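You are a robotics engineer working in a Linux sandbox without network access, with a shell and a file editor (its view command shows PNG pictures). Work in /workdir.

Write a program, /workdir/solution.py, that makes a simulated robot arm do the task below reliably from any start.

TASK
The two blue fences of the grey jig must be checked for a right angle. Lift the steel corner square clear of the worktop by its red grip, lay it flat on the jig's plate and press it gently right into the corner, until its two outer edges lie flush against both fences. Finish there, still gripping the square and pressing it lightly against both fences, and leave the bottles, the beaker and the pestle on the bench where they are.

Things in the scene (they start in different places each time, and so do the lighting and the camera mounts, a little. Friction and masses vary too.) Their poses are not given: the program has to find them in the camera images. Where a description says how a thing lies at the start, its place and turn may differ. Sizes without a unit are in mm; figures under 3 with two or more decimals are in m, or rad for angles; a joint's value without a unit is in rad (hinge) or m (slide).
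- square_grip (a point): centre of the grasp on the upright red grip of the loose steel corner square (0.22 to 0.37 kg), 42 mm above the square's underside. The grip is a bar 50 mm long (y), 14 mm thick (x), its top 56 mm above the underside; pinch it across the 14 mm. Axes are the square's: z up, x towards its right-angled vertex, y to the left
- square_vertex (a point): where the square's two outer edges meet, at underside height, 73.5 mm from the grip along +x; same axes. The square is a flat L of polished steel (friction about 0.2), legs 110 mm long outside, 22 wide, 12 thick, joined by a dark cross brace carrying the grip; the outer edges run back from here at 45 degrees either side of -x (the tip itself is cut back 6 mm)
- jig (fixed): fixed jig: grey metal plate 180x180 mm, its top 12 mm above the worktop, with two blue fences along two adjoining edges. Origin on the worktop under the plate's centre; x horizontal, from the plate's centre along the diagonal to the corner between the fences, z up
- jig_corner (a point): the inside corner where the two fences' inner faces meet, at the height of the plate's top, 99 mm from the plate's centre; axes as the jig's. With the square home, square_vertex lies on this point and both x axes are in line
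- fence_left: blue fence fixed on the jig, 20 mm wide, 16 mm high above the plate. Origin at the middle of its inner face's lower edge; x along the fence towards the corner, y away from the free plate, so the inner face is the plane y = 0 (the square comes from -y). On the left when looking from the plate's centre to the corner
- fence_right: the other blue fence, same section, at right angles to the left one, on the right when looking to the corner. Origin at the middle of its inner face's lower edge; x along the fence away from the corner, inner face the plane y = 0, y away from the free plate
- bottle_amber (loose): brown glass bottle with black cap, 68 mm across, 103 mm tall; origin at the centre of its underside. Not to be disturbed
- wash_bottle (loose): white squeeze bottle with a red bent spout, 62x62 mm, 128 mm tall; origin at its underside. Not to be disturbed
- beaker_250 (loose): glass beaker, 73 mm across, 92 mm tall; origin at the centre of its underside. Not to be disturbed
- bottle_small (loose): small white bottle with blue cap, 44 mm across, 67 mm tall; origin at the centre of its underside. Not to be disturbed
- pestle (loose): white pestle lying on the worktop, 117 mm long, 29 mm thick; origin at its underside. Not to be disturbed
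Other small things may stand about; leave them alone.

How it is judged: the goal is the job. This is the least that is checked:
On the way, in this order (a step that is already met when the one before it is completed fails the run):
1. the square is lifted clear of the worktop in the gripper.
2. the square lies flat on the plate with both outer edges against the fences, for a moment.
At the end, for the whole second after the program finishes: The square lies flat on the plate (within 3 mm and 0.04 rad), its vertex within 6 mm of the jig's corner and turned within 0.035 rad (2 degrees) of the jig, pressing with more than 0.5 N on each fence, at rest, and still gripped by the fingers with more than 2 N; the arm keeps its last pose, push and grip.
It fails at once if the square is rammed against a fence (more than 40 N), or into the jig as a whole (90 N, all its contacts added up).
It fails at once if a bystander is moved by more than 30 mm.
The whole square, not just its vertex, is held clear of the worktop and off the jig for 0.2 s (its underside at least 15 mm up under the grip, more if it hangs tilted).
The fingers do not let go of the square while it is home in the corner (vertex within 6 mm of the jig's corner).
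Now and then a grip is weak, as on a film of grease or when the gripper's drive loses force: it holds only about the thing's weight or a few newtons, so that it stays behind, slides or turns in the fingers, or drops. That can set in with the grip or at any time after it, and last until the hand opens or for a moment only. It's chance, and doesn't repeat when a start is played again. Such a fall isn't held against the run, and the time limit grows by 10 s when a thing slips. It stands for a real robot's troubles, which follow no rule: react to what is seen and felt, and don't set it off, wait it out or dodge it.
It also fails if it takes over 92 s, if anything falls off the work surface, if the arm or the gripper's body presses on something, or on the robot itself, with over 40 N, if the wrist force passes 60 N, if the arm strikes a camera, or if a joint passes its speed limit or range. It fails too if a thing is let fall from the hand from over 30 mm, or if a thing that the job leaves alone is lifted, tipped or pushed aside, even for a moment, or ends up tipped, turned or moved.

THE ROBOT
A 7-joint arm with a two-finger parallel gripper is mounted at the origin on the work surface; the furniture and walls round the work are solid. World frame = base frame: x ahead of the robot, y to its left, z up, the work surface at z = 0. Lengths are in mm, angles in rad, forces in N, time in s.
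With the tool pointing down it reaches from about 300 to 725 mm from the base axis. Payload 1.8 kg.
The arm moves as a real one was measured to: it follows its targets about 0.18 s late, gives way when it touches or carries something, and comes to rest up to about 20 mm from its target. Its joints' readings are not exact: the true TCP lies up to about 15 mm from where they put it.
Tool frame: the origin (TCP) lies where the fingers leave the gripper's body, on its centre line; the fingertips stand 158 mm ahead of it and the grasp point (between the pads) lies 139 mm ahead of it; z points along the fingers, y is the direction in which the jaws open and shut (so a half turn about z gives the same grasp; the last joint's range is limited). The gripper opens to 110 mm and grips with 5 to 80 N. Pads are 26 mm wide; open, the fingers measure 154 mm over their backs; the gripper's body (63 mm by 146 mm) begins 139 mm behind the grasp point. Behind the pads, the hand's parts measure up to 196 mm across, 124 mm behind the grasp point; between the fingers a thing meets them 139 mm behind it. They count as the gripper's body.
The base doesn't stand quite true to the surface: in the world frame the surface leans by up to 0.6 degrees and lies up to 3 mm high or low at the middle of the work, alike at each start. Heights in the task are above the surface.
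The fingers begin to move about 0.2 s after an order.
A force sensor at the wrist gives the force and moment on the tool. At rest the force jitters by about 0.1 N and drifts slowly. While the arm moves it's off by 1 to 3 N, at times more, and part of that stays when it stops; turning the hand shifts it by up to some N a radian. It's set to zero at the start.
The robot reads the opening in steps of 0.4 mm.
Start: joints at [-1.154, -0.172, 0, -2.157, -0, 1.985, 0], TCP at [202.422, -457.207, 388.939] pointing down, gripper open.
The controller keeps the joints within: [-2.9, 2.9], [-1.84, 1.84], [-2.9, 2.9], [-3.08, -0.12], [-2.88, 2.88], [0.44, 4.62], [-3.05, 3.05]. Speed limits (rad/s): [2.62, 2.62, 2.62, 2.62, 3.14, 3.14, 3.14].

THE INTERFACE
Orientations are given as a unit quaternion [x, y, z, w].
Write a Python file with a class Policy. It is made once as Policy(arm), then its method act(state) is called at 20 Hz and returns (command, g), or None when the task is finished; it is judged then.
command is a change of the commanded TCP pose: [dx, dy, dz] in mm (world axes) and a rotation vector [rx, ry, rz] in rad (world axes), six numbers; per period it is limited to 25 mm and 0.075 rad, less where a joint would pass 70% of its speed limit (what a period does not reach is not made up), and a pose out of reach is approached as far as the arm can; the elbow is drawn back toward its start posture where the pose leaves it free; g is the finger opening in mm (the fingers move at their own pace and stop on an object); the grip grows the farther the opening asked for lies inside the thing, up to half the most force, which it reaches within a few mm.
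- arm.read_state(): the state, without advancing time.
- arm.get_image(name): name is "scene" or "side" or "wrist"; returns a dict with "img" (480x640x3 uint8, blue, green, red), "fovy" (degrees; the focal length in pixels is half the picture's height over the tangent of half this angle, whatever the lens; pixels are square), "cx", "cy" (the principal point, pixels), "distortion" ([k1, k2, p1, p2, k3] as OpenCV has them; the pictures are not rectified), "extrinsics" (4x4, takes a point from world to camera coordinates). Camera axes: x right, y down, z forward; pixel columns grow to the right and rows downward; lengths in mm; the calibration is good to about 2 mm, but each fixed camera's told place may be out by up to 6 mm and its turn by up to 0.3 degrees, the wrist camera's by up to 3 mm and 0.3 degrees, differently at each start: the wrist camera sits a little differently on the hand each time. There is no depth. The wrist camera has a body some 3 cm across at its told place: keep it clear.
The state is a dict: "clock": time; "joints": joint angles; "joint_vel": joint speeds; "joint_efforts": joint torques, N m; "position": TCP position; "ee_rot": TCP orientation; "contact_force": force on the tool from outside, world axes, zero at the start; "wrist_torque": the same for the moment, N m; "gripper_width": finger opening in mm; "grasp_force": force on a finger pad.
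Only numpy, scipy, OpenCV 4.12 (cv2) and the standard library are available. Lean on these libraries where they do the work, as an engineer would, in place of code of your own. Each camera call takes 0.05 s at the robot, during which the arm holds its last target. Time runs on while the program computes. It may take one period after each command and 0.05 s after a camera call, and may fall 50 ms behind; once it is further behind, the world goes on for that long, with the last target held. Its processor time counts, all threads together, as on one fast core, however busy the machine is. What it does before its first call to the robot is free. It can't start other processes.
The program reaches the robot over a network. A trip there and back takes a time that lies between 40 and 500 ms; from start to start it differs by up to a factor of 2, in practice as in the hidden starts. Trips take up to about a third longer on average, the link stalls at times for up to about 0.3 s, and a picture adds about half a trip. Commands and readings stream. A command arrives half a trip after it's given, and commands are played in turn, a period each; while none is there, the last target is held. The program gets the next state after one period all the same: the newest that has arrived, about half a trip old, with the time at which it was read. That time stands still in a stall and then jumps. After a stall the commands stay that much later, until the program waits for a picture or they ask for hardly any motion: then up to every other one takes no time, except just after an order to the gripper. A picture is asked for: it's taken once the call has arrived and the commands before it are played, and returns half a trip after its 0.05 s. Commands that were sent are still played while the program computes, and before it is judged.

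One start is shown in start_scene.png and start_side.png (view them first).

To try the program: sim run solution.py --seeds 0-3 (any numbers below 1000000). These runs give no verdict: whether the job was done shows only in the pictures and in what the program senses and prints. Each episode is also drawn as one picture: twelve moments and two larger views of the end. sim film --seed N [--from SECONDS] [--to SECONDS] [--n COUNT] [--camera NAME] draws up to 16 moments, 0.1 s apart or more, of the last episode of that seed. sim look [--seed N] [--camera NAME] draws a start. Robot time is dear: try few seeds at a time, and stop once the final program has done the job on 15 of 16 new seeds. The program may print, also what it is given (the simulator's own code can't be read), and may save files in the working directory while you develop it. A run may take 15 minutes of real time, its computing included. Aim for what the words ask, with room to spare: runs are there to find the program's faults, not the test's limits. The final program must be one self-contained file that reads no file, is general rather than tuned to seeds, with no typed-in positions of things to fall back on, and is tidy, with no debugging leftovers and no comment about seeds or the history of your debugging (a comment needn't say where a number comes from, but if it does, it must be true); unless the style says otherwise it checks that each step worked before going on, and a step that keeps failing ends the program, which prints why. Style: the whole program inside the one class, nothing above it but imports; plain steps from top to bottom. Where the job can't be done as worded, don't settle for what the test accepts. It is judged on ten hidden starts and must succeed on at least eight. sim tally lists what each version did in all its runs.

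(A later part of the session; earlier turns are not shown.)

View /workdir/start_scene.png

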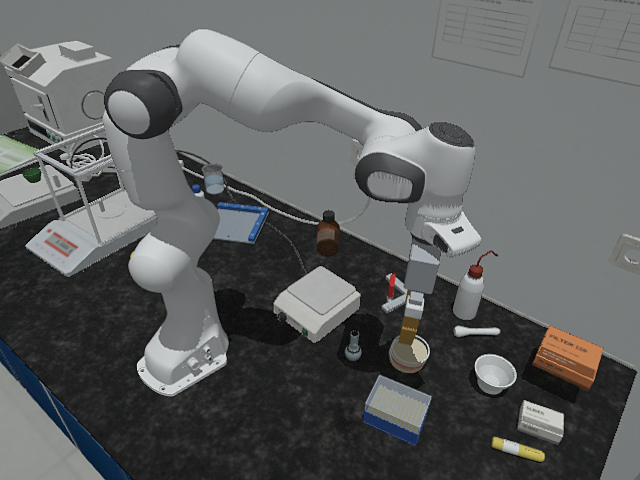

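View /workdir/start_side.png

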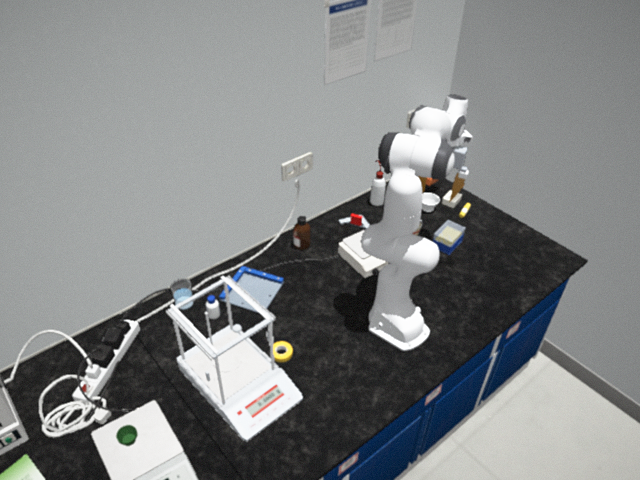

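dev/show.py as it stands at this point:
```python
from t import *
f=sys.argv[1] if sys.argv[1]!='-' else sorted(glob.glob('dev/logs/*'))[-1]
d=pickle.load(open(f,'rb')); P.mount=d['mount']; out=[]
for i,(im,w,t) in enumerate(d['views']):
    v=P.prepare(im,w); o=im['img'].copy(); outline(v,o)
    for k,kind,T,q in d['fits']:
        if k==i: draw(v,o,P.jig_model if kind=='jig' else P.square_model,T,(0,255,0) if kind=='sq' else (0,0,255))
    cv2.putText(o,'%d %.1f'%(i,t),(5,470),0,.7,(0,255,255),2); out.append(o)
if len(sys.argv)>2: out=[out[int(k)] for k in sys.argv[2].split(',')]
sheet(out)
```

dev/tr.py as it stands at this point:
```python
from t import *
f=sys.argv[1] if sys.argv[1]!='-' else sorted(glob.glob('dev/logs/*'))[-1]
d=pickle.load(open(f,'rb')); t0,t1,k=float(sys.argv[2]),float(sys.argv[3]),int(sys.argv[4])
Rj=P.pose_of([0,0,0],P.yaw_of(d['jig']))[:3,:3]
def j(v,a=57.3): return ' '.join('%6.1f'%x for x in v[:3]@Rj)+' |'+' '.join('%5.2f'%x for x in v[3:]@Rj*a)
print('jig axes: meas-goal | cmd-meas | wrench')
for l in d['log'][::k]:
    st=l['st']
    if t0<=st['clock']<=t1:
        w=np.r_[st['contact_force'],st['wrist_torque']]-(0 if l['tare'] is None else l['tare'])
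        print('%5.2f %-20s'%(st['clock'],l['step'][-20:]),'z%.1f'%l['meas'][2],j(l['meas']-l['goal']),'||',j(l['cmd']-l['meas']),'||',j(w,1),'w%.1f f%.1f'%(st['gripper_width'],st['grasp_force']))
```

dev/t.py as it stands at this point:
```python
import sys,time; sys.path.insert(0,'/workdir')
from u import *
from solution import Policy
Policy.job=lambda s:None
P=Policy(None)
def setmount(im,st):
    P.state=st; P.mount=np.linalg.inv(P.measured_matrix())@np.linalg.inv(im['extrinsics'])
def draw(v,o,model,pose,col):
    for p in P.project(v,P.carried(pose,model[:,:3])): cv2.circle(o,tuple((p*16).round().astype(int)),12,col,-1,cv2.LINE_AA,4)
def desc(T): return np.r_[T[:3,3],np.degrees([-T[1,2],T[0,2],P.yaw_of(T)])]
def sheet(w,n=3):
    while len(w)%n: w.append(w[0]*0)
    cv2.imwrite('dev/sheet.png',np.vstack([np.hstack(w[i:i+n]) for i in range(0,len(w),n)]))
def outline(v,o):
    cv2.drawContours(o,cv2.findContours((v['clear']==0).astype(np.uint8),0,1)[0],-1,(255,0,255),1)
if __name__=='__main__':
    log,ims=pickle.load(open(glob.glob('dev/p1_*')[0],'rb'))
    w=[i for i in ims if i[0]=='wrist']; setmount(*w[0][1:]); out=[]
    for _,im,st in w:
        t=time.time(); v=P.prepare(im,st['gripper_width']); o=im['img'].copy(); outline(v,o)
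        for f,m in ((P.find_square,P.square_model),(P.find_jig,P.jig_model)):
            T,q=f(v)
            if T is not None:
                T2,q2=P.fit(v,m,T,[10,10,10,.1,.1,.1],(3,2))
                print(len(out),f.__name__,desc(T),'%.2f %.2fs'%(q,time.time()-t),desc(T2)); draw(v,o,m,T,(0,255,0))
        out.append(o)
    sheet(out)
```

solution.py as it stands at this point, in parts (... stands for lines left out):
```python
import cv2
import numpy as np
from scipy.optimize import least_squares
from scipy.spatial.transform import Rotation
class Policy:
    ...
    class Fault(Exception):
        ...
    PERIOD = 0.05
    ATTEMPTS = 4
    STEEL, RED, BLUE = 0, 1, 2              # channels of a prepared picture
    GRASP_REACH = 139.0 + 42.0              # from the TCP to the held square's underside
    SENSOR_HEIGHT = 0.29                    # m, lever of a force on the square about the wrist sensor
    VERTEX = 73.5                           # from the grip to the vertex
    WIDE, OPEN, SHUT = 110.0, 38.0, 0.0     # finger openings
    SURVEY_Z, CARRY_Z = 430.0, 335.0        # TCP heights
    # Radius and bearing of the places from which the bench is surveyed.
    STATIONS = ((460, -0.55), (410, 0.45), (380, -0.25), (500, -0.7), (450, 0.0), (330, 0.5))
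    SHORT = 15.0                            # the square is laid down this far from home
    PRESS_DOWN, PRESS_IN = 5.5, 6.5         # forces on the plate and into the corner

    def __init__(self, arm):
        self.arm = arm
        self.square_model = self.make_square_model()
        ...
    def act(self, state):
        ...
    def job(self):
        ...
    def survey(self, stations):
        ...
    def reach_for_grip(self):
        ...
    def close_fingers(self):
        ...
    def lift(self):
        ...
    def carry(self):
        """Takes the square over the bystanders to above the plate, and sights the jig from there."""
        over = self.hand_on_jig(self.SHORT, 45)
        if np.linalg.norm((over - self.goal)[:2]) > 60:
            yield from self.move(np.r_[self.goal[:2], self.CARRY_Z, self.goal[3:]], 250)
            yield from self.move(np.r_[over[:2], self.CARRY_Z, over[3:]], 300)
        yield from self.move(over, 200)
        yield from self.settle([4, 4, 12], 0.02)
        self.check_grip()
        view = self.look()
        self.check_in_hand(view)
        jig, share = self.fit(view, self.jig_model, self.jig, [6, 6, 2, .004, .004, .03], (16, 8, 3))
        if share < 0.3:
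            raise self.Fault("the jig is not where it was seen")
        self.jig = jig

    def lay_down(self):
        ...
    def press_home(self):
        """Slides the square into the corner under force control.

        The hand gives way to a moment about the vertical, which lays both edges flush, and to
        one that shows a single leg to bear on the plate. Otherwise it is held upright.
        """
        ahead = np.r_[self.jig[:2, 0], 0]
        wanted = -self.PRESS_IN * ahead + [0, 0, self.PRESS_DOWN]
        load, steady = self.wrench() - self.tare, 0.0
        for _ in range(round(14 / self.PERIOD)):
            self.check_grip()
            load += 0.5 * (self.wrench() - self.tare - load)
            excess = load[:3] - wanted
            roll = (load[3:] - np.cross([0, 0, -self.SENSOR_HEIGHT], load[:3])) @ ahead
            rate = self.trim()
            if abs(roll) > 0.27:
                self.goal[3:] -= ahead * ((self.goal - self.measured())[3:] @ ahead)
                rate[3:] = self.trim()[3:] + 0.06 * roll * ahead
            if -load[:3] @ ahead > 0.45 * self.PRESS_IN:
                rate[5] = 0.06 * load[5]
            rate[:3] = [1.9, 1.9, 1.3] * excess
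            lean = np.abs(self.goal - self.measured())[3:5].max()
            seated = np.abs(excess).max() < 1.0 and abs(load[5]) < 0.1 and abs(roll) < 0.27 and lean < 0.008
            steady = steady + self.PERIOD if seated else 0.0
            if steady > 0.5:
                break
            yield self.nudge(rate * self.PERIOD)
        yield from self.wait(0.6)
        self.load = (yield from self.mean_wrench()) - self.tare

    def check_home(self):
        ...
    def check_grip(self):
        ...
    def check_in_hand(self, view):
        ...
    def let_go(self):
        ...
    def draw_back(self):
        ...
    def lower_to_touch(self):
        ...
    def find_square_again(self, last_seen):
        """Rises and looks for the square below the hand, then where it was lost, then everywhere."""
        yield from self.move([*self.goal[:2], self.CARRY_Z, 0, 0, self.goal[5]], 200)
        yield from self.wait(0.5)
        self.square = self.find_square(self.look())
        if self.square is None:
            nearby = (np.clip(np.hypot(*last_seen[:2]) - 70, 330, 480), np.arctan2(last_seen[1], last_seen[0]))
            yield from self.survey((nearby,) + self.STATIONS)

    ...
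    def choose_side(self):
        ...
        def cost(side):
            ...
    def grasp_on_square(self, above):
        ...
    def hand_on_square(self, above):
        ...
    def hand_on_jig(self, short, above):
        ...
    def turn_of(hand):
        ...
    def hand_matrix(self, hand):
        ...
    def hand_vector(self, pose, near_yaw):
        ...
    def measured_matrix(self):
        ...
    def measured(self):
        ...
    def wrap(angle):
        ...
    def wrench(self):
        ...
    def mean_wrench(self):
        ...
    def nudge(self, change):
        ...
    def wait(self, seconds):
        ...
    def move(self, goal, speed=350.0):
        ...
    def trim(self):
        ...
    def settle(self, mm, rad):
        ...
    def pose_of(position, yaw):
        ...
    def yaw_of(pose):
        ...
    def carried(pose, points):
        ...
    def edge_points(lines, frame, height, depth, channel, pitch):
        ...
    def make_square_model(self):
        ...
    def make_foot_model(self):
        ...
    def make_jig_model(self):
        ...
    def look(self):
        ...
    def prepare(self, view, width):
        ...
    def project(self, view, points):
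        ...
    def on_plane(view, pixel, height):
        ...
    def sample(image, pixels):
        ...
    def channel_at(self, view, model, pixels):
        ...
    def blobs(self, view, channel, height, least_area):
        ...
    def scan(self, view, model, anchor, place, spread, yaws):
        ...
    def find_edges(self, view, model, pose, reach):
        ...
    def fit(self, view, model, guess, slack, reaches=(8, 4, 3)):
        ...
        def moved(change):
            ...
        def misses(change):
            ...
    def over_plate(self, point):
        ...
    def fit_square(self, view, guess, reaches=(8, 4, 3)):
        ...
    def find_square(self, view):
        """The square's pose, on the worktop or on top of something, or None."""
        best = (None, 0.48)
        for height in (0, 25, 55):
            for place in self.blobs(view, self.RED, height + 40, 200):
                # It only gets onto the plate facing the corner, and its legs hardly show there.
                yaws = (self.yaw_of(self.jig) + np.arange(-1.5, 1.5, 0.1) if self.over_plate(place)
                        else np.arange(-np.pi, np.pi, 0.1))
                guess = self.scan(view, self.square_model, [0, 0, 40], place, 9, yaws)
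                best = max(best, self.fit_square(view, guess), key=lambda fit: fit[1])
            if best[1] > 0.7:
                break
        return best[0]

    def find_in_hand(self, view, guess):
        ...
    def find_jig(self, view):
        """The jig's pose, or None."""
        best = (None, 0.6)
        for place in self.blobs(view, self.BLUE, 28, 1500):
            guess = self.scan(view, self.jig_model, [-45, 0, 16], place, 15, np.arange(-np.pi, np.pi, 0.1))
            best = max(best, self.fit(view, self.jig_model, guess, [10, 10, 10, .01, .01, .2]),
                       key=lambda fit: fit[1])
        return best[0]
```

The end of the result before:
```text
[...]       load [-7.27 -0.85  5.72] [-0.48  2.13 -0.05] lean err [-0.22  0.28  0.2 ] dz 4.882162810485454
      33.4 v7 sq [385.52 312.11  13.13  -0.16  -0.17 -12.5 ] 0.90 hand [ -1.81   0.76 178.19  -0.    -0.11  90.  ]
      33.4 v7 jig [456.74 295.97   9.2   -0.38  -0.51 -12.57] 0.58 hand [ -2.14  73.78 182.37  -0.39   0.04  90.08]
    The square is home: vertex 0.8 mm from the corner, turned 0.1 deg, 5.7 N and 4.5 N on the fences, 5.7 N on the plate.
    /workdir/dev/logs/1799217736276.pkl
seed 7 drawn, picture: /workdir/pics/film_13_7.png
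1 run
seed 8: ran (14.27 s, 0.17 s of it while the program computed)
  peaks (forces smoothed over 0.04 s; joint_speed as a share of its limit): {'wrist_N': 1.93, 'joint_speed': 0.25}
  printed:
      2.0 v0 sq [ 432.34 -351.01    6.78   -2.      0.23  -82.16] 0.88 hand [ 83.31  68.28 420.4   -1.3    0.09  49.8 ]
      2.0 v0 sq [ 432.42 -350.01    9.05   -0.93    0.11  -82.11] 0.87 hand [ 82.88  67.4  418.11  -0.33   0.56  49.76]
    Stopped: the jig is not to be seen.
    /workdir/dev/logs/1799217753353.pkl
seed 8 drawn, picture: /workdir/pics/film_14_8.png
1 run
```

```bash
cd /workdir; python3 dev/show.py dev/logs/1799217753353.pkl; python3 dev/tr.py dev/logs/1799217681751.pkl 23 38 5; python3 - <<'E'
import sys; sys.path.insert(0,'dev')
from t import *
d=pickle.load(open('dev/logs/1799217753353.pkl','rb')); P.mount=d['mount']
v=P.prepare(*d['views'][1][:2]); print(P.blobs(v,2,28,100)); print([(k,x,q) for k,x,T,q in d['fits']])
E
```

View /workdir/dev/sheet.png

```text
jig axes: meas-goal | cmd-meas | wrench
23.20 job/lay_down/move    z234.4    4.6   -1.8   15.7 |-0.00 -0.13 -0.11 ||   -2.8    3.5   -7.0 |-0.33 -2.42 -0.55 ||    0.9   -4.4   -3.3 |-0.26  0.03  0.16 w12.1 f40.0
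23.45 job/lay_down/move    z233.4    6.0   -3.5   26.4 |-0.01 -0.32 -0.21 ||   -3.9    4.9  -16.2 |-0.33 -2.20 -0.46 ||    1.3   -4.3   -3.0 |-0.26  0.03  0.16 w12.1 f40.0
23.70 lay_down/settle/wait z223.2    2.2   -1.9   18.6 |-0.02 -0.67 -0.12 ||    0.2    3.0   -7.2 |-0.32 -1.84 -0.56 ||   -0.0   -4.6   -3.7 |-0.28  0.12  0.18 w12.1 f40.0
23.95 lay_down/settle/wait z212.3   -0.0    0.1    7.7 |-0.11 -0.53 -0.01 ||    2.4    0.9    3.8 |-0.23 -1.99 -0.67 ||    0.4   -4.3   -3.5 |-0.26  0.10  0.15 w12.1 f40.0
24.18 job/lay_down/wait    z210.7    0.2   -0.0    6.1 |-0.13 -0.49 -0.02 ||    2.1    1.1    5.4 |-0.21 -2.02 -0.67 ||    0.8   -4.6   -3.0 |-0.30  0.10  0.17 w12.1 f40.0
24.46 own/mean_wrench/wait z210.7    0.4   -0.1    6.1 |-0.13 -0.51 -0.01 ||    2.0    1.2    5.4 |-0.21 -2.00 -0.67 ||    0.8   -4.4   -3.2 |-0.28  0.09  0.17 w12.1 f40.0
24.67 own/mean_wrench/wait z210.7    0.3   -0.1    6.1 |-0.14 -0.52 -0.01 ||    2.0    1.1    5.3 |-0.20 -1.99 -0.68 ||    0.8   -4.4   -3.2 |-0.28  0.10  0.16 w12.1 f40.0
24.94 job/lay_down         z210.7    0.4   -0.1    6.1 |-0.15 -0.53 -0.01 ||    1.8    1.2    2.0 |-0.13 -1.75 -0.67 ||    0.2   -0.0   -0.0 |-0.01  0.00 -0.00 w12.1 f40.0
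25.20 job/lay_down         z210.7    0.4   -0.1    6.1 |-0.15 -0.53 -0.01 ||    1.7    1.3   -1.3 |-0.06 -1.51 -0.67 ||    0.2   -0.0   -0.0 | 0.01 -0.01  0.02 w12.1 f40.0
25.44 job/lay_down         z209.4    0.4   -0.2    4.8 |-0.16 -0.46 -0.03 ||    1.4    1.4   -3.2 | 0.02 -1.35 -0.64 ||    0.2    0.0    0.1 |-0.01 -0.01 -0.01 w12.1 f40.0
25.69 job/lay_down         z205.7    0.4   -0.2    1.1 |-0.21 -0.29 -0.04 ||    1.2    1.5   -2.9 | 0.15 -1.37 -0.61 ||    0.4    0.6    0.2 | 0.01 -0.01  0.01 w12.1 f40.0
25.94 job/lay_down         z202.3    0.5   -0.2   -2.3 |-0.25 -0.13 -0.05 ||    1.0    1.6   -2.7 | 0.30 -1.43 -0.58 ||   -0.0    0.1    0.1 | 0.03 -0.03  0.00 w12.1 f40.0
26.20 job/lay_down         z199.0    0.4   -0.1   -5.6 |-0.25 -0.06 -0.05 ||    0.8    1.6   -2.6 | 0.41 -1.47 -0.55 ||    0.1    0.2    0.2 | 0.00 -0.03 -0.00 w12.1 f40.0
26.44 job/lay_down         z195.9    0.3   -0.1   -8.8 |-0.21 -0.05 -0.05 ||    0.8    1.7   -2.7 | 0.48 -1.46 -0.53 ||    0.4    0.3   -0.5 | 0.02 -0.03 -0.01 w12.1 f40.0
26.70 job/lay_down         z192.6    0.2   -0.1  -12.0 |-0.17 -0.06 -0.05 ||    0.8    1.7   -2.5 | 0.52 -1.42 -0.52 ||   -0.6   -0.3    2.5 |-0.10  0.11 -0.00 w12.1 f40.0
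26.95 job/lay_down         z192.3    0.6    0.2  -12.3 |-0.02 -0.28 -0.04 ||    0.1    1.3   -4.2 | 0.41 -1.12 -0.50 ||   -0.4    0.1    3.1 |-0.03  0.07 -0.02 w12.1 f40.0
27.17 job/press_home       z192.1    0.8    0.3  -12.5 | 0.07 -0.41 -0.04 ||    1.0    1.1   -4.9 | 0.30 -0.82 -0.48 ||   -0.5   -0.2    4.3 |-0.08  0.19 -0.01 w12.1 f40.0
27.45 job/press_home       z192.0    0.7    0.3  -12.6 | 0.06 -0.42 -0.04 ||    3.8    1.0   -5.0 | 0.27 -0.62 -0.47 ||   -0.7   -0.3    5.4 |-0.11  0.24 -0.02 w12.1 f40.0
27.70 job/press_home       z192.0    0.7    0.3  -12.6 | 0.06 -0.42 -0.04 ||    6.4    1.0   -5.0 | 0.25 -0.43 -0.45 ||   -1.3    0.3    5.9 | 0.11  0.42 -0.02 w12.1 f40.0
27.95 job/press_home       z192.0    0.9    0.2  -12.6 | 0.07 -0.43 -0.07 ||    8.8    1.4   -4.8 | 0.22 -0.23 -0.40 ||   -1.0    1.0    6.0 | 0.34  0.37  0.02 w12.1 f40.0
28.18 job/press_home       z192.0    1.7   -0.3  -12.6 | 0.10 -0.43 -0.22 ||   10.6    2.4   -4.7 | 0.14 -0.03 -0.19 ||   -1.6    0.8    6.2 | 0.22  0.43  0.00 w12.1 f40.0
28.45 job/press_home       z192.0    4.1   -0.7  -12.6 | 0.16 -0.47 -0.47 ||   10.5    3.0   -4.4 | 0.02  0.20  0.24 ||   -1.4    0.1    6.7 | 0.03  0.52 -0.02 w12.1 f40.0
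28.70 job/press_home       z192.0    6.9   -0.5  -12.6 | 0.22 -0.53 -0.65 ||   10.0    2.9   -4.0 |-0.12  0.49  0.68 ||   -2.1   -0.2    7.0 |-0.05  0.59 -0.01 w12.1 f40.0
28.94 job/press_home       z192.1    9.6   -0.0  -12.5 | 0.28 -0.59 -0.70 ||    9.5    2.3   -3.5 |-0.29  0.80  1.04 ||   -1.7   -0.4    6.7 |-0.10  0.62 -0.02 w12.1 f40.0
29.19 job/press_home       z192.1   12.2    0.3  -12.5 | 0.36 -0.61 -0.47 ||    9.1    1.9   -3.1 |-0.52  1.10  1.07 ||   -2.8   -0.7    8.3 |-0.22  0.88  0.00 w12.1 f40.0
29.45 job/press_home       z192.1   13.3    0.5  -12.5 | 0.28 -0.39 -0.08 ||    9.9    1.6   -2.5 |-0.59  1.10  0.79 ||   -2.7   -0.3    6.9 |-0.06  0.76  0.03 w12.1 f40.0
29.70 job/press_home       z192.1   14.5    0.8  -12.5 | 0.14 -0.07  0.19 ||   10.4    1.1   -2.1 |-0.54  0.87  0.52 ||   -3.5    0.0    6.8 | 0.02  0.89  0.00 w12.1 f40.0
29.95 job/press_home       z192.2   15.3    1.1  -12.4 |-0.01  0.22  0.25 ||   10.9    0.7   -1.8 |-0.42  0.54  0.46 ||   -4.0   -0.2    6.9 | 0.06  0.96 -0.00 w12.1 f40.0
30.20 job/press_home       z192.4   15.9    1.4  -12.2 |-0.11  0.40  0.26 ||   11.4    0.4   -1.5 |-0.29  0.21  0.46 ||   -4.4    0.1    6.9 | 0.10  1.10 -0.01 w12.1 f40.0
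30.43 job/press_home       z192.4   16.1    1.5  -12.2 |-0.15  0.47  0.26 ||   12.1    0.4   -1.1 |-0.18 -0.06  0.44 ||   -4.8    0.2    6.9 | 0.12  1.23 -0.02 w12.1 f40.1
30.70 job/press_home       z192.5   16.2    1.5  -12.1 |-0.16  0.47  0.26 ||   12.8    0.5   -0.7 |-0.10 -0.28  0.43 ||   -5.1    0.3    6.8 | 0.12  1.37 -0.01 w12.1 f40.1
30.95 job/press_home       z192.5   16.2    1.5  -12.1 |-0.16  0.47  0.26 ||   13.4    0.6   -0.3 |-0.03 -0.49  0.41 ||   -5.4    0.3    6.6 | 0.15  1.46 -0.02 w12.1 f40.1
31.19 job/press_home       z192.5   16.2    1.6  -12.1 |-0.16  0.47  0.26 ||   13.9    0.7    0.0 | 0.05 -0.70  0.39 ||   -5.5    0.3    6.4 | 0.17  1.51 -0.02 w12.1 f40.1
31.44 job/press_home       z192.5   16.2    1.6  -12.1 |-0.16  0.47  0.26 ||   14.4    0.9    0.3 | 0.12 -0.91  0.36 ||   -5.5    0.3    6.2 | 0.16  1.57 -0.03 w12.1 f40.1
31.68 job/press_home       z192.5   16.2    1.6  -12.1 |-0.16  0.46  0.26 ||   14.8    1.0    0.5 | 0.19 -1.11  0.34 ||   -5.7    0.3    6.1 | 0.14  1.60 -0.02 w12.1 f40.1
31.94 job/press_home       z192.5   16.2    1.6  -12.1 |-0.16  0.46  0.26 ||   15.1    1.1    0.7 | 0.27 -1.32  0.33 ||   -5.8    0.1    6.2 | 0.12  1.67 -0.01 w12.1 f40.1
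32.20 job/press_home       z192.5   16.2    1.6  -12.1 |-0.16  0.46  0.26 ||   15.4    1.2    0.9 | 0.34 -1.53  0.32 ||   -6.0    0.2    6.1 | 0.11  1.70 -0.01 w12.1 f40.1
32.45 job/press_home       z192.5   16.2    1.6  -12.1 |-0.17  0.46  0.27 ||   15.6    1.3    1.1 | 0.42 -1.73  0.31 ||   -6.0    0.2    6.1 | 0.11  1.72 -0.01 w12.1 f40.0
32.70 job/press_home       z192.5   16.2    1.6  -12.1 |-0.17  0.46  0.27 ||   15.8    1.3    1.3 | 0.49 -1.94  0.29 ||   -6.1    0.1    6.1 | 0.10  1.74 -0.02 w12.1 f40.0
32.95 job/press_home       z192.5   16.2    1.6  -12.1 |-0.17  0.46  0.27 ||   16.0    1.4    1.5 | 0.57 -2.14  0.28 ||   -6.1    0.1    6.1 | 0.10  1.77 -0.02 w12.1 f40.0
33.20 job/press_home       z192.5   16.2    1.6  -12.1 |-0.17  0.46  0.27 ||   16.2    1.4    1.7 | 0.64 -2.35  0.27 ||   -6.1   -0.0    6.1 | 0.09  1.76 -0.02 w12.1 f40.0
33.45 job/press_home       z192.5   16.2    1.6  -12.1 |-0.17  0.46  0.27 ||   16.3    1.5    1.9 | 0.72 -2.55  0.25 ||   -6.2    0.1    6.1 | 0.11  1.78 -0.02 w12.1 f40.0
33.68 job/press_home       z192.5   16.3    1.6  -12.1 |-0.17  0.45  0.27 ||   16.4    1.4    2.2 | 0.79 -2.75  0.23 ||   -6.7   -0.2    6.4 | 0.02  1.94  0.01 w12.1 f40.0
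33.94 job/press_home       z192.6   16.3    1.6  -12.0 |-0.16  0.44  0.27 ||   16.2    1.2    2.5 | 0.86 -2.95  0.23 ||   -7.1   -0.5    6.8 |-0.11  2.09 -0.02 w12.1 f40.0
34.19 job/press_home       z192.6   16.3    1.6  -12.0 |-0.16  0.44  0.27 ||   15.8    1.0    2.9 | 0.93 -3.14  0.21 ||   -7.5   -0.7    7.0 |-0.19  2.26 -0.01 w12.1 f40.0
34.45 job/press_home       z192.6   16.3    1.7  -12.0 |-0.16  0.43  0.27 ||   15.2    0.6    3.4 | 1.00 -3.33  0.21 ||   -7.9   -1.0    7.2 |-0.27  2.40 -0.01 w12.1 f40.0
34.70 job/press_home       z192.6   16.3    1.7  -12.0 |-0.16  0.43  0.27 ||   14.5    0.1    4.0 | 1.07 -3.52  0.20 ||   -8.4   -1.1    7.5 |-0.34  2.55 -0.01 w12.1 f40.0
34.94 job/press_home       z192.6   16.3    1.7  -12.0 |-0.15  0.43  0.27 ||   13.5   -0.5    4.7 | 1.14 -3.71  0.19 ||   -8.7   -1.5    7.6 |-0.42  2.65 -0.01 w12.1 f40.0
35.21 job/press_home       z192.6   16.3    1.7  -12.0 |-0.15  0.42  0.27 ||   12.4   -1.3    5.4 | 1.21 -3.89  0.18 ||   -9.1   -1.8    8.2 |-0.51  2.81 -0.01 w12.1 f40.0
35.46 job/press_home       z192.6   16.1    1.6  -12.0 |-0.09  0.33  0.27 ||   11.4   -1.9    6.3 | 1.21 -3.98  0.16 ||   -8.9   -1.4    8.0 |-0.49  2.77 -0.03 w12.1 f40.0
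35.70 job/press_home       z192.6   15.6    1.3  -12.0 | 0.03  0.14  0.28 ||   10.8   -2.3    7.0 | 1.10 -3.88  0.14 ||   -8.4   -1.1    7.4 |-0.41  2.66 -0.02 w12.1 f40.0
35.95 job/press_home       z192.6   15.0    1.0  -12.0 | 0.15 -0.06  0.29 ||   10.5   -2.5    7.5 | 0.93 -3.70  0.12 ||   -7.9   -0.8    6.4 |-0.29  2.54 -0.03 w12.1 f40.0
36.17 job/press_home       z192.5   14.7    0.8  -12.1 | 0.23 -0.18  0.29 ||   10.3   -2.5    7.7 | 0.76 -3.51  0.09 ||   -7.3   -0.2    5.7 |-0.22  2.40 -0.03 w12.1 f40.0
36.46 job/press_home       z192.5   14.5    0.7  -12.1 | 0.27 -0.25  0.29 ||   10.2   -2.5    7.7 | 0.60 -3.34  0.08 ||   -6.8   -0.0    5.1 |-0.14  2.24 -0.01 w12.1 f40.0
36.69 job/press_home/wait  z192.5   14.5    0.7  -12.1 | 0.27 -0.25  0.29 ||   10.1   -2.5    7.7 | 0.50 -3.25  0.06 ||   -6.7   -0.0    5.1 |-0.14  2.21 -0.04 w12.1 f40.0
36.95 job/press_home/wait  z192.5   14.5    0.7  -12.1 | 0.27 -0.25  0.29 ||   10.2   -2.5    7.7 | 0.50 -3.25  0.06 ||   -6.7   -0.0    5.1 |-0.16  2.19 -0.02 w12.1 f40.0
37.18 job/press_home/wait  z192.5   14.5    0.7  -12.1 | 0.27 -0.25  0.29 ||   10.2   -2.5    7.7 | 0.50 -3.25  0.05 ||   -6.6   -0.1    5.1 |-0.17  2.19 -0.03 w12.1 f40.0
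37.43 ome/mean_wrench/wait z192.5   14.5    0.7  -12.1 | 0.27 -0.25  0.29 ||   10.2   -2.5    7.7 | 0.50 -3.25  0.06 ||   -6.7   -0.1    5.2 |-0.17  2.18 -0.03 w12.1 f40.0
[array([526.7 , 292.74,  28.  ]), array([478.42, 454.73,  28.  ]), array([378.93, 521.37,  28.  ])]
[(0, 'sq', np.float64(0.8787878787878788)), (0, 'sq', np.float64(0.8712121212121212)), (0, 'jig', np.float64(0.08227848101265822)), (1, 'jig', np.float64(0.06329113924050633)), (1, 'jig', np.float64(0.06329113924050633)), (4, 'jig', np.float64(0.16455696202531644))]
```

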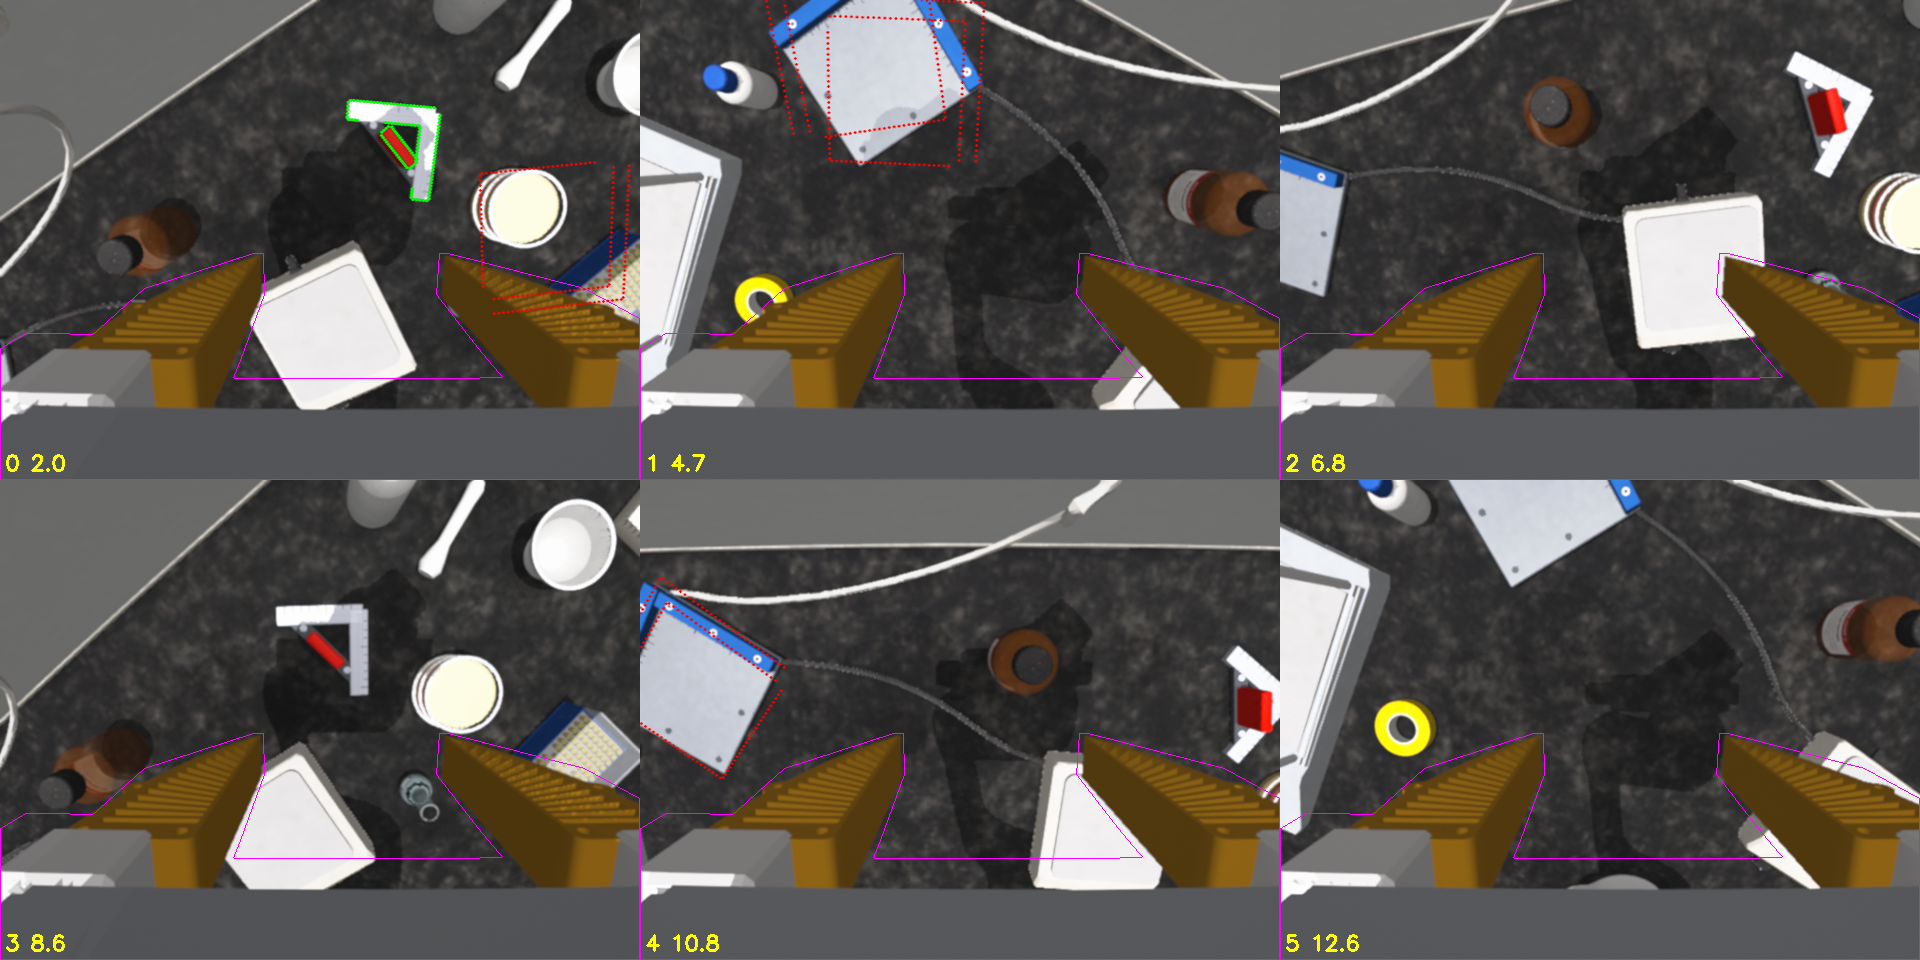

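```bash
cd /workdir; cat > dev/edit.py <<'E'
s=open('/workdir/solution.py').read()
def rep(a,b):
    global s
    assert s.count(a)==1,a
    s=s.replace(a,b)
rep("430.0, 335.0","510.0, 335.0")
rep("((460, -0.55), (410, 0.45), (380, -0.25), (500, -0.7), (450, 0.0), (330, 0.5))","((450, -0.55), (470, 0.45), (530, 0.6), (380, 0.25), (370, -0.3), (530, -0.7))")
rep("[6, 6, 2, .004, .004, .03], (16, 8, 3)","[6, 6, 3, .005, .005, .03], (20, 10, 5, 3)")
rep("lean < 0.008","lean < 0.011")
rep("self.blobs(view, self.RED, height + 40, 200)","self.blobs(view, self.RED, height + 40, 120)")
rep("self.blobs(view, self.BLUE, 28, 1500)","self.blobs(view, self.BLUE, 28, 1000)")
rep("- 70, 330, 480)","- 90, 330, 470)")
open('/workdir/solution.py','w').write(s)
E
python3 dev/edit.py; sed -i "s/step.startswith('carry')/'carry' in step/g; s/step.startswith('press')/'press' in step/" dev/inj.txt
sed -i "s/if q > 0.2 or s.holding: print/if q > 0.3 or s.holding: print/" dev/wrap.txt
cat > dev/inj.sh <<'E'
cd /workdir; for m in $@; do (cat solution.py dev/wrap.txt dev/inj.txt; echo "MODE='${m%:*}'") > dev/inj_${m%:*}.py; sim run dev/inj_${m%:*}.py --seeds ${m#*:}; done
E
bash dev/inj.sh mid:9 jig:10 home:11 roll:8
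```

```text
seed 9: ran (53.23 s, 0.08 s of it while the program computed)
  peaks (forces smoothed over 0.04 s; joint_speed as a share of its limit): {'wrist_N': 7.09, 'joint_speed': 0.56}
  printed:
      2.2 v0 sq [ 449.2  -178.24    1.69   -0.01    0.03   21.48] 0.97 hand [ 14.6  -87.31 504.04   0.5    1.09 -53.89]
      2.2 v0 sq [ 449.2  -178.22    1.55   -0.01    0.01   21.44] 0.97 hand [ 14.59 -87.34 504.19   0.5    1.08 -53.85]
      5.1 v1 jig [457.93 295.66   4.3   -0.48  -0.03  11.96] 0.91 hand [ 77.59 -60.88 502.74  -1.08  -0.28  13.56]
      7.8 v2 sq [ 454.92 -167.63    0.6    -1.85   -1.58   21.75] 0.76 hand [ -2.51  19.09 331.56  -2.06   3.24  89.02]
      7.8 v2 sq [ 454.48 -167.37    2.13   -0.09   -0.48   21.84] 0.73 hand [ -2.09  18.73 330.05  -1.66   1.2   88.93]
      10.9 v3 sq [ 454.66 -164.93    1.87   -0.09   -0.62   22.05] 0.63 hand [  2.86  -0.98 237.31   0.25  -0.    89.93]
      16.1 v4 sq [ 459.25 -161.92    1.94   -0.01   -0.83   22.62] 0.81 hand [  4.73   2.52 179.31  -0.    -0.2   90.  ]
      17.9 v5 sq [ 459.87 -160.99   41.8     0.23   -0.7    22.72] 0.81 hand [  4.67   2.55 179.31  -0.    -0.2   90.  ]
    INJECT 19.8917
    Attempt 1 failed at 20.8 s: the square has dropped out of the fingers.
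      25.6 v7 sq [424.53  35.13   4.29  -2.03  -1.75  28.34] 0.97 hand [ 60.72 110.38 502.13  -2.94  -0.12  -8.42]
      25.6 v7 sq [423.89  36.06   7.91  -0.01  -0.28  28.32] 0.94 hand [ 60.49 109.26 498.51  -0.54   0.56  -8.4 ]
      28.2 v8 sq [418.12  37.61  -0.12   0.    -0.12  28.71] 0.73 hand [  1.77  -2.07 333.79   1.07  -0.69 -89.49]
      28.2 v8 sq [418.1   37.59   0.01   0.01  -0.04  28.72] 0.73 hand [  1.77  -2.04 333.66   1.01  -0.65 -89.5 ]
      30.5 v9 sq [417.2   40.95  -0.75  -0.01  -0.07  28.97] 0.64 hand [ -3.28  -0.51 235.37   0.39  -0.23 -90.06]
      34.2 v10 sq [413.81  41.83  -0.76   0.03  -0.14  28.95] 0.86 hand [ -2.46   2.71 180.32   0.     0.05 -90.  ]
      36.0 v11 sq [416.86  41.7   35.01  -0.    -0.82  28.99] 0.86 hand [ -2.29   2.92 180.32   0.     0.05 -90.  ]
      40.2 v12 sq [370.09 276.49  43.11  -0.8    0.34  12.01] 0.86 hand [ -2.23   2.91 180.32   0.     0.05 -90.  ]
      40.2 v12 jig [448.61 305.96   8.69  -0.56  -0.33  12.79] 0.54 hand [-15.17 -80.32 213.85   0.71   0.15 -90.77]
      load [-6.38  0.19  6.48] [ 0.16  1.74 -0.06] lean err [-0.2   0.52 -0.13] dz 2.8912365065596077
      51.5 v13 sq [375.7  290.14  11.35  -0.73   0.16  12.66] 0.86 hand [ -2.51   2.65 180.32  -0.     0.05 -90.  ]
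      51.5 v13 jig [448.08 306.59   8.82  -0.59  -0.45  12.79] 0.63 hand [ -2.73 -71.59 182.44   0.63   0.05 -90.13]
    The square is home: vertex 0.8 mm from the corner, turned -0.1 deg, 4.4 N and 4.6 N on the fences, 6.5 N on the plate.
    /workdir/dev/logs/1799217837673.pkl
seed 9 drawn, picture: /workdir/pics/film_15_9.png
1 run
seed 10: ran (65.8 s, 0.38 s of it while the program computed)
  peaks (forces smoothed over 0.04 s; joint_speed as a share of its limit): {'wrist_N': 6.63, 'joint_speed': 0.37}
  printed:
      2.2 v0 sq [ 430.48 -402.9     6.     -1.95   -0.45 -118.01] 0.88 hand [118.1  112.73 504.27  -0.91  -0.31  85.6 ]
      2.2 v0 sq [ 430.77 -401.4     9.57   -0.66    0.03 -118.31] 0.87 hand [117.62 111.34 500.67  -0.08   0.79  85.92]
      2.2 v0 jig [553.18  88.45   4.45  -0.51  -0.14 -16.54] 0.61 hand [ -41.39 -367.9   498.54    0.15    0.72  -15.84]
      4.3 v1 sq [ 430.5  -400.52    0.98   -1.06    1.29 -117.76] 0.91 hand [  1.33   8.38 329.46  -2.27   0.59  88.51]
      4.3 v1 sq [ 431.05 -400.2     2.48   -0.76    0.61 -117.79] 0.92 hand [  1.66   7.82 327.98  -1.68   0.14  88.53]
      6.5 v2 sq [ 432.34 -398.09    1.73   -0.79    0.64 -117.73] 0.63 hand [ -1.28  -2.65 233.98  -0.13  -0.04  90.16]
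      10.4 v3 sq [ 431.88 -397.41    1.72   -0.98    0.74 -117.58] 0.86 hand [  0.98  -1.02 179.67  -0.    -0.16  90.  ]
      12.2 v4 sq [ 437.05 -402.6    37.56   -1.88   -0.09 -117.63] 0.86 hand [  0.97  -0.97 179.67  -0.    -0.16  90.  ]
    INJECT 15.7333
    Attempt 1 failed at 16.7 s: the square has dropped out of the fingers.
      19.2 v5 sq [434.69 117.46  38.07   0.57   1.2  -15.92] 0.31 hand [ -7.92 -40.64 294.06   2.1   -0.09  88.24]
      19.2 v5 sq [441.63 141.26   6.48  -0.51  -0.14 -19.44] 0.33 hand [ 16.81 -41.68 325.69   0.49   0.54  91.75]
      21.5 v6 sq [434.9  112.69   5.25  -1.73  -0.31 -17.29] 0.95 hand [ 44.37 -10.69 503.73  -1.21   1.15  32.17]
      21.5 v6 sq [434.73 113.88   6.37  -0.51  -0.14 -17.27] 1.00 hand [ 44.53 -11.88 502.6    0.02   0.99  32.15]
      23.6 v7 sq [428.7  103.16   6.41  -0.51  -0.14 -16.37] 0.57 hand [-15.47   7.68 326.08  -1.84   0.49  88.  ]
    Attempt 2 failed at 29.6 s: the grip is not centred between the pads.
      32.7 v10 sq [429.7  114.48  -2.66  -1.49   1.62 -16.3 ] 0.42 hand [  7.94  -6.24 333.81   1.8    1.96  90.11]
      32.7 v10 sq [431.34 117.54   6.4   -0.51  -0.14 -16.33] 0.90 hand [ 11.35  -5.41 324.76   0.38   0.53  90.14]
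      34.1 v11 sq [432.02 115.25  -1.78  -0.8   -0.59 -15.81] 0.33 hand [ -2.63  -0.69 333.32  -0.23   0.93  90.39]
      34.1 v11 sq [431.51 117.9    6.42  -0.51  -0.14 -15.66] 0.50 hand [ -0.16  -1.8  325.11   0.28   0.77  90.25]
      36.2 v12 sq [430.37 119.36   6.45  -0.52  -0.14 -16.13] 0.41 hand [ -0.61  -1.43 234.43  -0.55   0.27  90.88]
    Attempt 3 failed at 39.8 s: the grip is weak.
      42.6 v13 sq [425.18 101.92 -35.85  -4.98   5.32 -15.72] 0.33 hand [-21.47  -6.67 366.98   4.44   6.26  88.84]
      42.6 v13 sq [425.8  101.73   6.46  -0.51  -0.14 -16.56] 0.53 hand [-21.51  -5.43 324.69   0.52   0.39  89.69]
      42.6 v13 sq [430.57 117.12   7.4   -2.48   0.1  -16.09] 0.89 hand [ -5.4   -5.32 323.74   0.18   2.35  89.22]
      42.6 v13 sq [430.64 118.58   6.43  -0.51  -0.14 -15.81] 0.90 hand [ -3.98  -5.68 324.7    0.52   0.39  88.94]
      43.9 v14 sq [430.94 115.71   0.65  -1.68  -0.65 -15.62] 0.39 hand [ -5.04  -5.18 330.42  -0.38   1.41  89.06]
      43.9 v14 sq [430.47 118.48   6.4   -0.51  -0.14 -15.85] 0.78 hand [ -2.52  -6.34 324.65   0.44   0.43  89.3 ]
      46.0 v15 sq [429.29 119.85   6.45  -0.53  -0.13 -16.38] 0.39 hand [  0.04  -1.26 233.88  -0.48  -0.02  90.07]
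      49.8 v16 sq [428.96 120.58   6.45  -0.51  -0.07 -15.82] 0.86 hand [  0.3   -0.21 179.63   0.     0.15  90.  ]
      51.5 v17 sq [432.63 121.77  42.73  -0.34  -0.9  -15.8 ] 0.86 hand [  0.32  -0.45 179.63   0.     0.15  90.  ]
      53.4 v18 sq [469.45 116.35  45.35  -0.47  -0.44 -16.67] 0.90 hand [  0.31  -0.45 179.63  -0.     0.15  90.  ]
      53.4 v18 jig [556.88  98.37   8.5   -0.55  -0.51 -16.23] 0.65 hand [  8.28  88.1  217.32  -0.09   0.21  89.56]
      load [-5.9   0.33  5.98] [ 0.12  1.64 -0.03] lean err [-0.26  0.21  0.16] dz -0.7113167691691444
      64.1 v19 sq [486.79 118.32   6.96  -0.74  -0.23 -16.07] 0.90 hand [  0.3   -0.22 179.63  -0.     0.15  90.  ]
      64.1 v19 jig [556.56  98.87   8.5   -0.56  -0.61 -16.13] 0.57 hand [  0.92  72.22 178.61  -0.32  -0.12  90.07]
    The square is home: vertex 1.2 mm from the corner, turned 0.1 deg, 3.9 N and 4.3 N on the fences, 6.0 N on the plate.
    /workdir/dev/logs/1799217885358.pkl
seed 10 drawn, picture: /workdir/pics/film_16_10.png
1 run
seed 11: ran (62.01 s, 0.6 s of it while the program computed)
  peaks (forces smoothed over 0.04 s; joint_speed as a share of its limit): {'wrist_N': 4.55, 'joint_speed': 0.44}
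  printed:
      2.1 v0 sq [ 457.16 -247.43    4.19   -1.58    0.16  177.64] 1.00 hand [ 58.4  -33.09 502.89  -0.89   0.37 149.95]
      2.1 v0 sq [ 457.23 -247.15    4.51   -0.31   -0.01  177.64] 0.99 hand [ 58.33 -33.36 502.56   0.27   0.9  149.95]
      2.1 v0 jig [537.94  82.81   0.31  -0.47  -0.09 -22.18] 0.60 hand [ -50.37 -355.21  501.77    0.17    0.75  -10.22]
      4.3 v1 sq [ 460.54 -238.75    0.72    0.66    0.02  177.92] 0.84 hand [ -1.7   -7.85 331.89   0.75  -0.14  90.62]
      4.3 v1 sq [ 460.46 -238.8     0.59    0.14    0.06  177.98] 0.84 hand [ -1.64  -7.77 332.01   0.72  -0.65  90.57]
      5.9 v2 sq [ 461.84 -236.03   -0.26    0.15    0.04  178.1 ] 0.65 hand [  1.34  -4.93 232.89   0.87  -0.77  90.65]
      8.9 v3 sq [ 460.48 -233.79   -0.25    0.16    0.13  178.28] 0.81 hand [ -3.02   2.6  181.31  -0.     0.09  90.  ]
      10.6 v4 sq [ 462.86 -237.38   37.46   -0.78   -0.76  178.3 ] 0.86 hand [ -3.05   2.64 181.31   0.     0.09  90.  ]
      16.9 v5 sq [454.34 116.75  39.88  -0.57   0.27 -22.92] 0.90 hand [ -3.04   2.72 181.31   0.     0.09  90.  ]
      16.9 v5 jig [539.44  92.28 -10.23  -0.52  -0.37 -21.9 ] 0.27 hand [  8.04  90.67 231.27  -0.57  -0.21  88.99]
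    Attempt 1 failed at 16.9 s: the jig is not where it was seen.
      21.9 v6 sq [461.97 112.59   6.74  -2.24  -1.5  -22.55] 0.92 hand [ -6.47   0.16 324.42  -1.33   1.5   90.38]
      21.9 v6 sq [460.26 112.88   2.3   -0.47  -0.09 -22.59] 0.50 hand [ -6.85  -1.6  328.83   0.64   0.4   90.42]
      21.9 v6 sq [459.75 117.2   22.17  -2.45   1.07 -22.54] 0.68 hand [ -3.04  -3.39 308.94   0.97   2.67  90.37]
      21.9 v6 sq [460.24 112.9    2.36  -0.47  -0.09 -22.48] 0.50 hand [ -6.83  -1.63 328.78   0.64   0.4   90.31]
      21.9 v6 sq [457.41 122.73  43.26  -3.52   4.06 -22.46] 0.42 hand [  1.2   -7.32 287.78   3.33   4.79  90.3 ]
      21.9 v6 sq [460.35 113.     2.42  -0.47  -0.09 -22.31] 0.50 hand [ -6.7   -1.57 328.71   0.64   0.4   90.14]
      23.2 v7 sq [461.86 113.16   3.99  -0.53  -1.84 -22.37] 0.70 hand [ -1.63  -3.33 327.12  -1.09  -0.1   89.45]
      23.2 v7 sq [460.17 112.85   2.31  -0.47  -0.09 -22.42] 0.88 hand [ -2.58  -4.79 328.78   0.54   0.53  89.5 ]
      25.2 v8 sq [459.12 116.15   2.75  -0.46  -0.14 -22.28] 0.31 hand [  2.62  -1.33 232.72  -0.62  -0.22  89.43]
      28.7 v9 sq [462.41 114.21   2.78  -0.48  -0.18 -22.16] 0.90 hand [ -1.93   3.71 180.79   0.     0.2   90.  ]
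      30.4 v10 sq [465.52 115.78  39.24  -0.31  -1.06 -22.16] 0.81 hand [ -1.38   2.99 180.79   0.     0.2   90.  ]
      31.5 v11 sq [460.17 118.09  36.19  -0.42  -0.64 -21.72] 0.81 hand [ -1.37   3.   180.79   0.     0.2   90.  ]
      31.5 v11 jig [539.03  92.53 -10.29  -0.52  -0.44 -21.96] 0.29 hand [  4.03  85.1  228.36   0.15   0.37  90.24]
    Attempt 2 failed at 31.5 s: the jig is not where it was seen.
      36.5 v12 sq [461.01 113.     1.76  -2.13  -2.77 -21.85] 0.69 hand [ -5.62   2.93 329.22  -2.52   1.    89.89]
      36.5 v12 sq [458.38 114.77   2.29  -0.47  -0.09 -21.86] 0.50 hand [ -4.97  -0.16 328.65   0.58   0.46  89.9 ]
      36.5 v12 sq [460.5  113.93   3.91  -1.82  -2.17 -21.77] 0.72 hand [ -4.95   2.14 327.06  -1.85   0.93  89.81]
      36.5 v12 sq [458.39 114.79   2.3   -0.47  -0.09 -21.81] 0.50 hand [ -4.94  -0.15 328.64   0.58   0.46  89.86]
      36.5 v12 sq [455.55 122.82  41.47  -4.62   3.76 -22.22] 0.60 hand [  1.48  -5.22 289.39   2.59   5.74  90.27]
      36.5 v12 sq [458.41 114.82   2.4   -0.47  -0.09 -21.85] 0.50 hand [ -4.91  -0.15 328.53   0.58   0.46  89.89]
      37.9 v13 sq [460.9  113.4   -3.3   -0.05  -3.06 -21.96] 0.67 hand [ -2.74   0.4  334.47  -2.05  -0.97  89.52]
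      37.9 v13 sq [458.16 114.73   2.29  -0.47  -0.09 -21.89] 0.50 hand [ -2.55  -2.56 328.84   0.54   0.56  89.45]
      40.0 v14 sq [456.84 116.87   2.73  -0.47  -0.14 -21.5 ] 0.33 hand [  0.22  -1.06 233.07  -0.53  -0.19  89.17]
      43.4 v15 sq [460.52 115.86   2.75  -0.47  -0.15 -21.52] 0.86 hand [ -0.34   3.76 180.76   0.     0.21  90.  ]
      45.1 v16 sq [464.36 116.76  39.26  -0.27  -1.02 -21.51] 0.86 hand [ -0.3    3.57 180.76  -0.     0.21  90.  ]
      46.2 v17 sq [460.72 116.46  36.88  -0.36  -0.7  -21.43] 0.81 hand [ -0.3    3.58 180.76   0.     0.21  90.  ]
      46.2 v17 jig [539.02  92.89 -10.95  -0.55  -0.41 -21.87] 0.29 hand [  6.25  84.41 229.7    0.2    0.49  90.45]
    Attempt 3 failed at 46.2 s: the jig is not where it was seen.
      51.5 v18 sq [460.67 112.08   0.45  -1.47  -2.83 -21.71] 0.68 hand [ -4.45   2.58 330.64  -2.38   0.43  90.1 ]
      51.5 v18 sq [458.04 113.66   2.29  -0.47  -0.09 -22.01] 0.50 hand [ -3.95  -0.42 328.76   0.54   0.52  90.4 ]
      51.5 v18 sq [460.35 112.68   1.93  -1.3   -2.46 -21.69] 0.73 hand [ -4.01   2.08 329.16  -1.97   0.41  90.07]
      51.5 v18 sq [458.06 113.69   2.3   -0.47  -0.09 -22.01] 0.50 hand [ -3.91  -0.42 328.76   0.54   0.52  90.4 ]
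      51.5 v18 sq [455.41 121.89  39.24  -3.5    3.46 -22.17] 0.42 hand [  2.81  -5.39 291.75   2.72   4.64  90.57]
      51.5 v18 sq [458.06 113.71   2.4   -0.47  -0.09 -21.94] 0.50 hand [ -3.89  -0.42 328.65   0.54   0.52  90.33]
      52.9 v19 sq [459.55 113.54   7.29  -2.09  -1.4  -21.77] 0.73 hand [ -2.14  -0.48 324.11  -1.29   1.6   89.87]
      52.9 v19 sq [458.06 113.61   2.31  -0.47  -0.09 -21.54] 0.50 hand [ -2.65  -1.95 329.08   0.53   0.59  89.65]
      57.5 v21 sq [461.07 114.47   2.67  -0.44  -0.08 -21.66] 0.86 hand [ -0.95   3.71 180.97   0.     0.19  90.  ]
      59.2 v22 sq [463.1  114.94  40.66  -0.21  -1.04 -21.69] 0.86 hand [ -0.98   3.51 180.97  -0.     0.19  90.  ]
      60.3 v23 sq [460.46 116.1   39.15  -0.27  -0.84 -21.47] 0.86 hand [ -0.98   3.51 180.97   0.     0.19  90.  ]
      60.3 v23 jig [539.11  92.78 -10.9   -0.52  -0.41 -21.91] 0.29 hand [  5.89  84.47 232.29   0.3    0.58  90.44]
    Attempt 4 failed at 60.3 s: the jig is not where it was seen.
    Stopped: the square is not home after 4 attempts.
    /workdir/dev/logs/1799217933046.pkl
seed 11 drawn, picture: /workdir/pics/film_17_11.png
1 run
seed 8: ran (50.67 s, 0.09 s of it while the program computed)
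  peaks (forces smoothed over 0.04 s; joint_speed as a share of its limit): {'wrist_N': 9.4, 'joint_speed': 0.21}
  printed:
      2.1 v0 sq [ 430.87 -353.27    8.58   -1.92   -0.01  -82.29] 0.88 hand [ 93.01  70.36 500.09  -1.09   0.04  49.87]
      2.1 v0 sq [ 430.86 -352.17   11.09   -0.72   -0.03  -82.25] 0.88 hand [ 92.46  69.46 497.56  -0.07   0.66  49.84]
      5.1 v1 jig [577.76 384.15   6.84  -0.15  -0.05  12.49] 1.00 hand [223.85 -89.11 499.35  -0.79  -0.44  13.03]
      8.5 v2 sq [ 432.95 -349.96    2.61   -1.89    1.15  -81.99] 0.92 hand [  9.17   5.41 330.07  -1.82   0.64  89.39]
      8.5 v2 sq [ 433.25 -349.35    4.43   -0.95    0.19  -82.03] 0.91 hand [  9.51   4.85 328.24  -1.01  -0.43  89.42]
      10.3 v3 sq [ 434.48 -346.51    3.85   -1.09    0.21  -81.67] 0.63 hand [  3.2   -1.67 232.49  -0.39  -0.59  89.43]
      14.1 v4 sq [ 434.78 -346.07    3.85   -0.79    0.25  -81.94] 0.86 hand [ -1.62   0.6  179.97  -0.     0.43  90.  ]
      14.1 v5 sq [ 436.   -345.76    3.89   -0.21   -3.73  -81.96] 0.86 hand [ -0.4    0.46 179.93  -0.    -3.57  90.  ]
      16.1 v6 sq [ 441.16 -347.64   40.74   -0.75   -4.8   -81.85] 0.86 hand [ -0.38   0.29 179.93   0.    -3.57  90.  ]
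      22.8 v7 sq [493.57 361.8   48.39  -0.83  -0.45  13.16] 0.90 hand [ -0.51   0.3  179.93  -0.    -3.57  90.  ]
      22.8 v7 jig [573.97 392.94   9.74  -0.08  -0.46  12.78] 0.63 hand [ 14.52  85.5  217.9   -0.18  -4.3   90.4 ]
      load [-5.85  0.37  6.  ] [ 0.21  1.75 -0.09] lean err [-0.19  0.64 -0.03] dz 6.737352862845114
      33.3 v8 sq [501.61 377.72  15.88  -0.03   0.21  12.73] 0.95 hand [  0.06   0.62 179.9   -0.    -3.57  90.  ]
      33.3 v8 jig [573.44 393.11   9.98  -0.11  -0.49  12.72] 0.54 hand [ -0.4   74.1  185.57  -0.66  -3.33  90.05]
    The square is home: vertex 0.3 mm from the corner, turned 0.0 deg, 3.9 N and 4.3 N on the fences, 6.0 N on the plate.
    roll vs believed [ 0.2   0.64 -0.03]
    lever [-3.19  0.05  0.09] [0.14 1.13 0.01]
    lever [-9.29 -0.52  1.28] [-0.14  3.29 -0.11]
    /workdir/dev/logs/1799217970256.pkl
seed 8 drawn, picture: /workdir/pics/film_18_8.png
1 run
```

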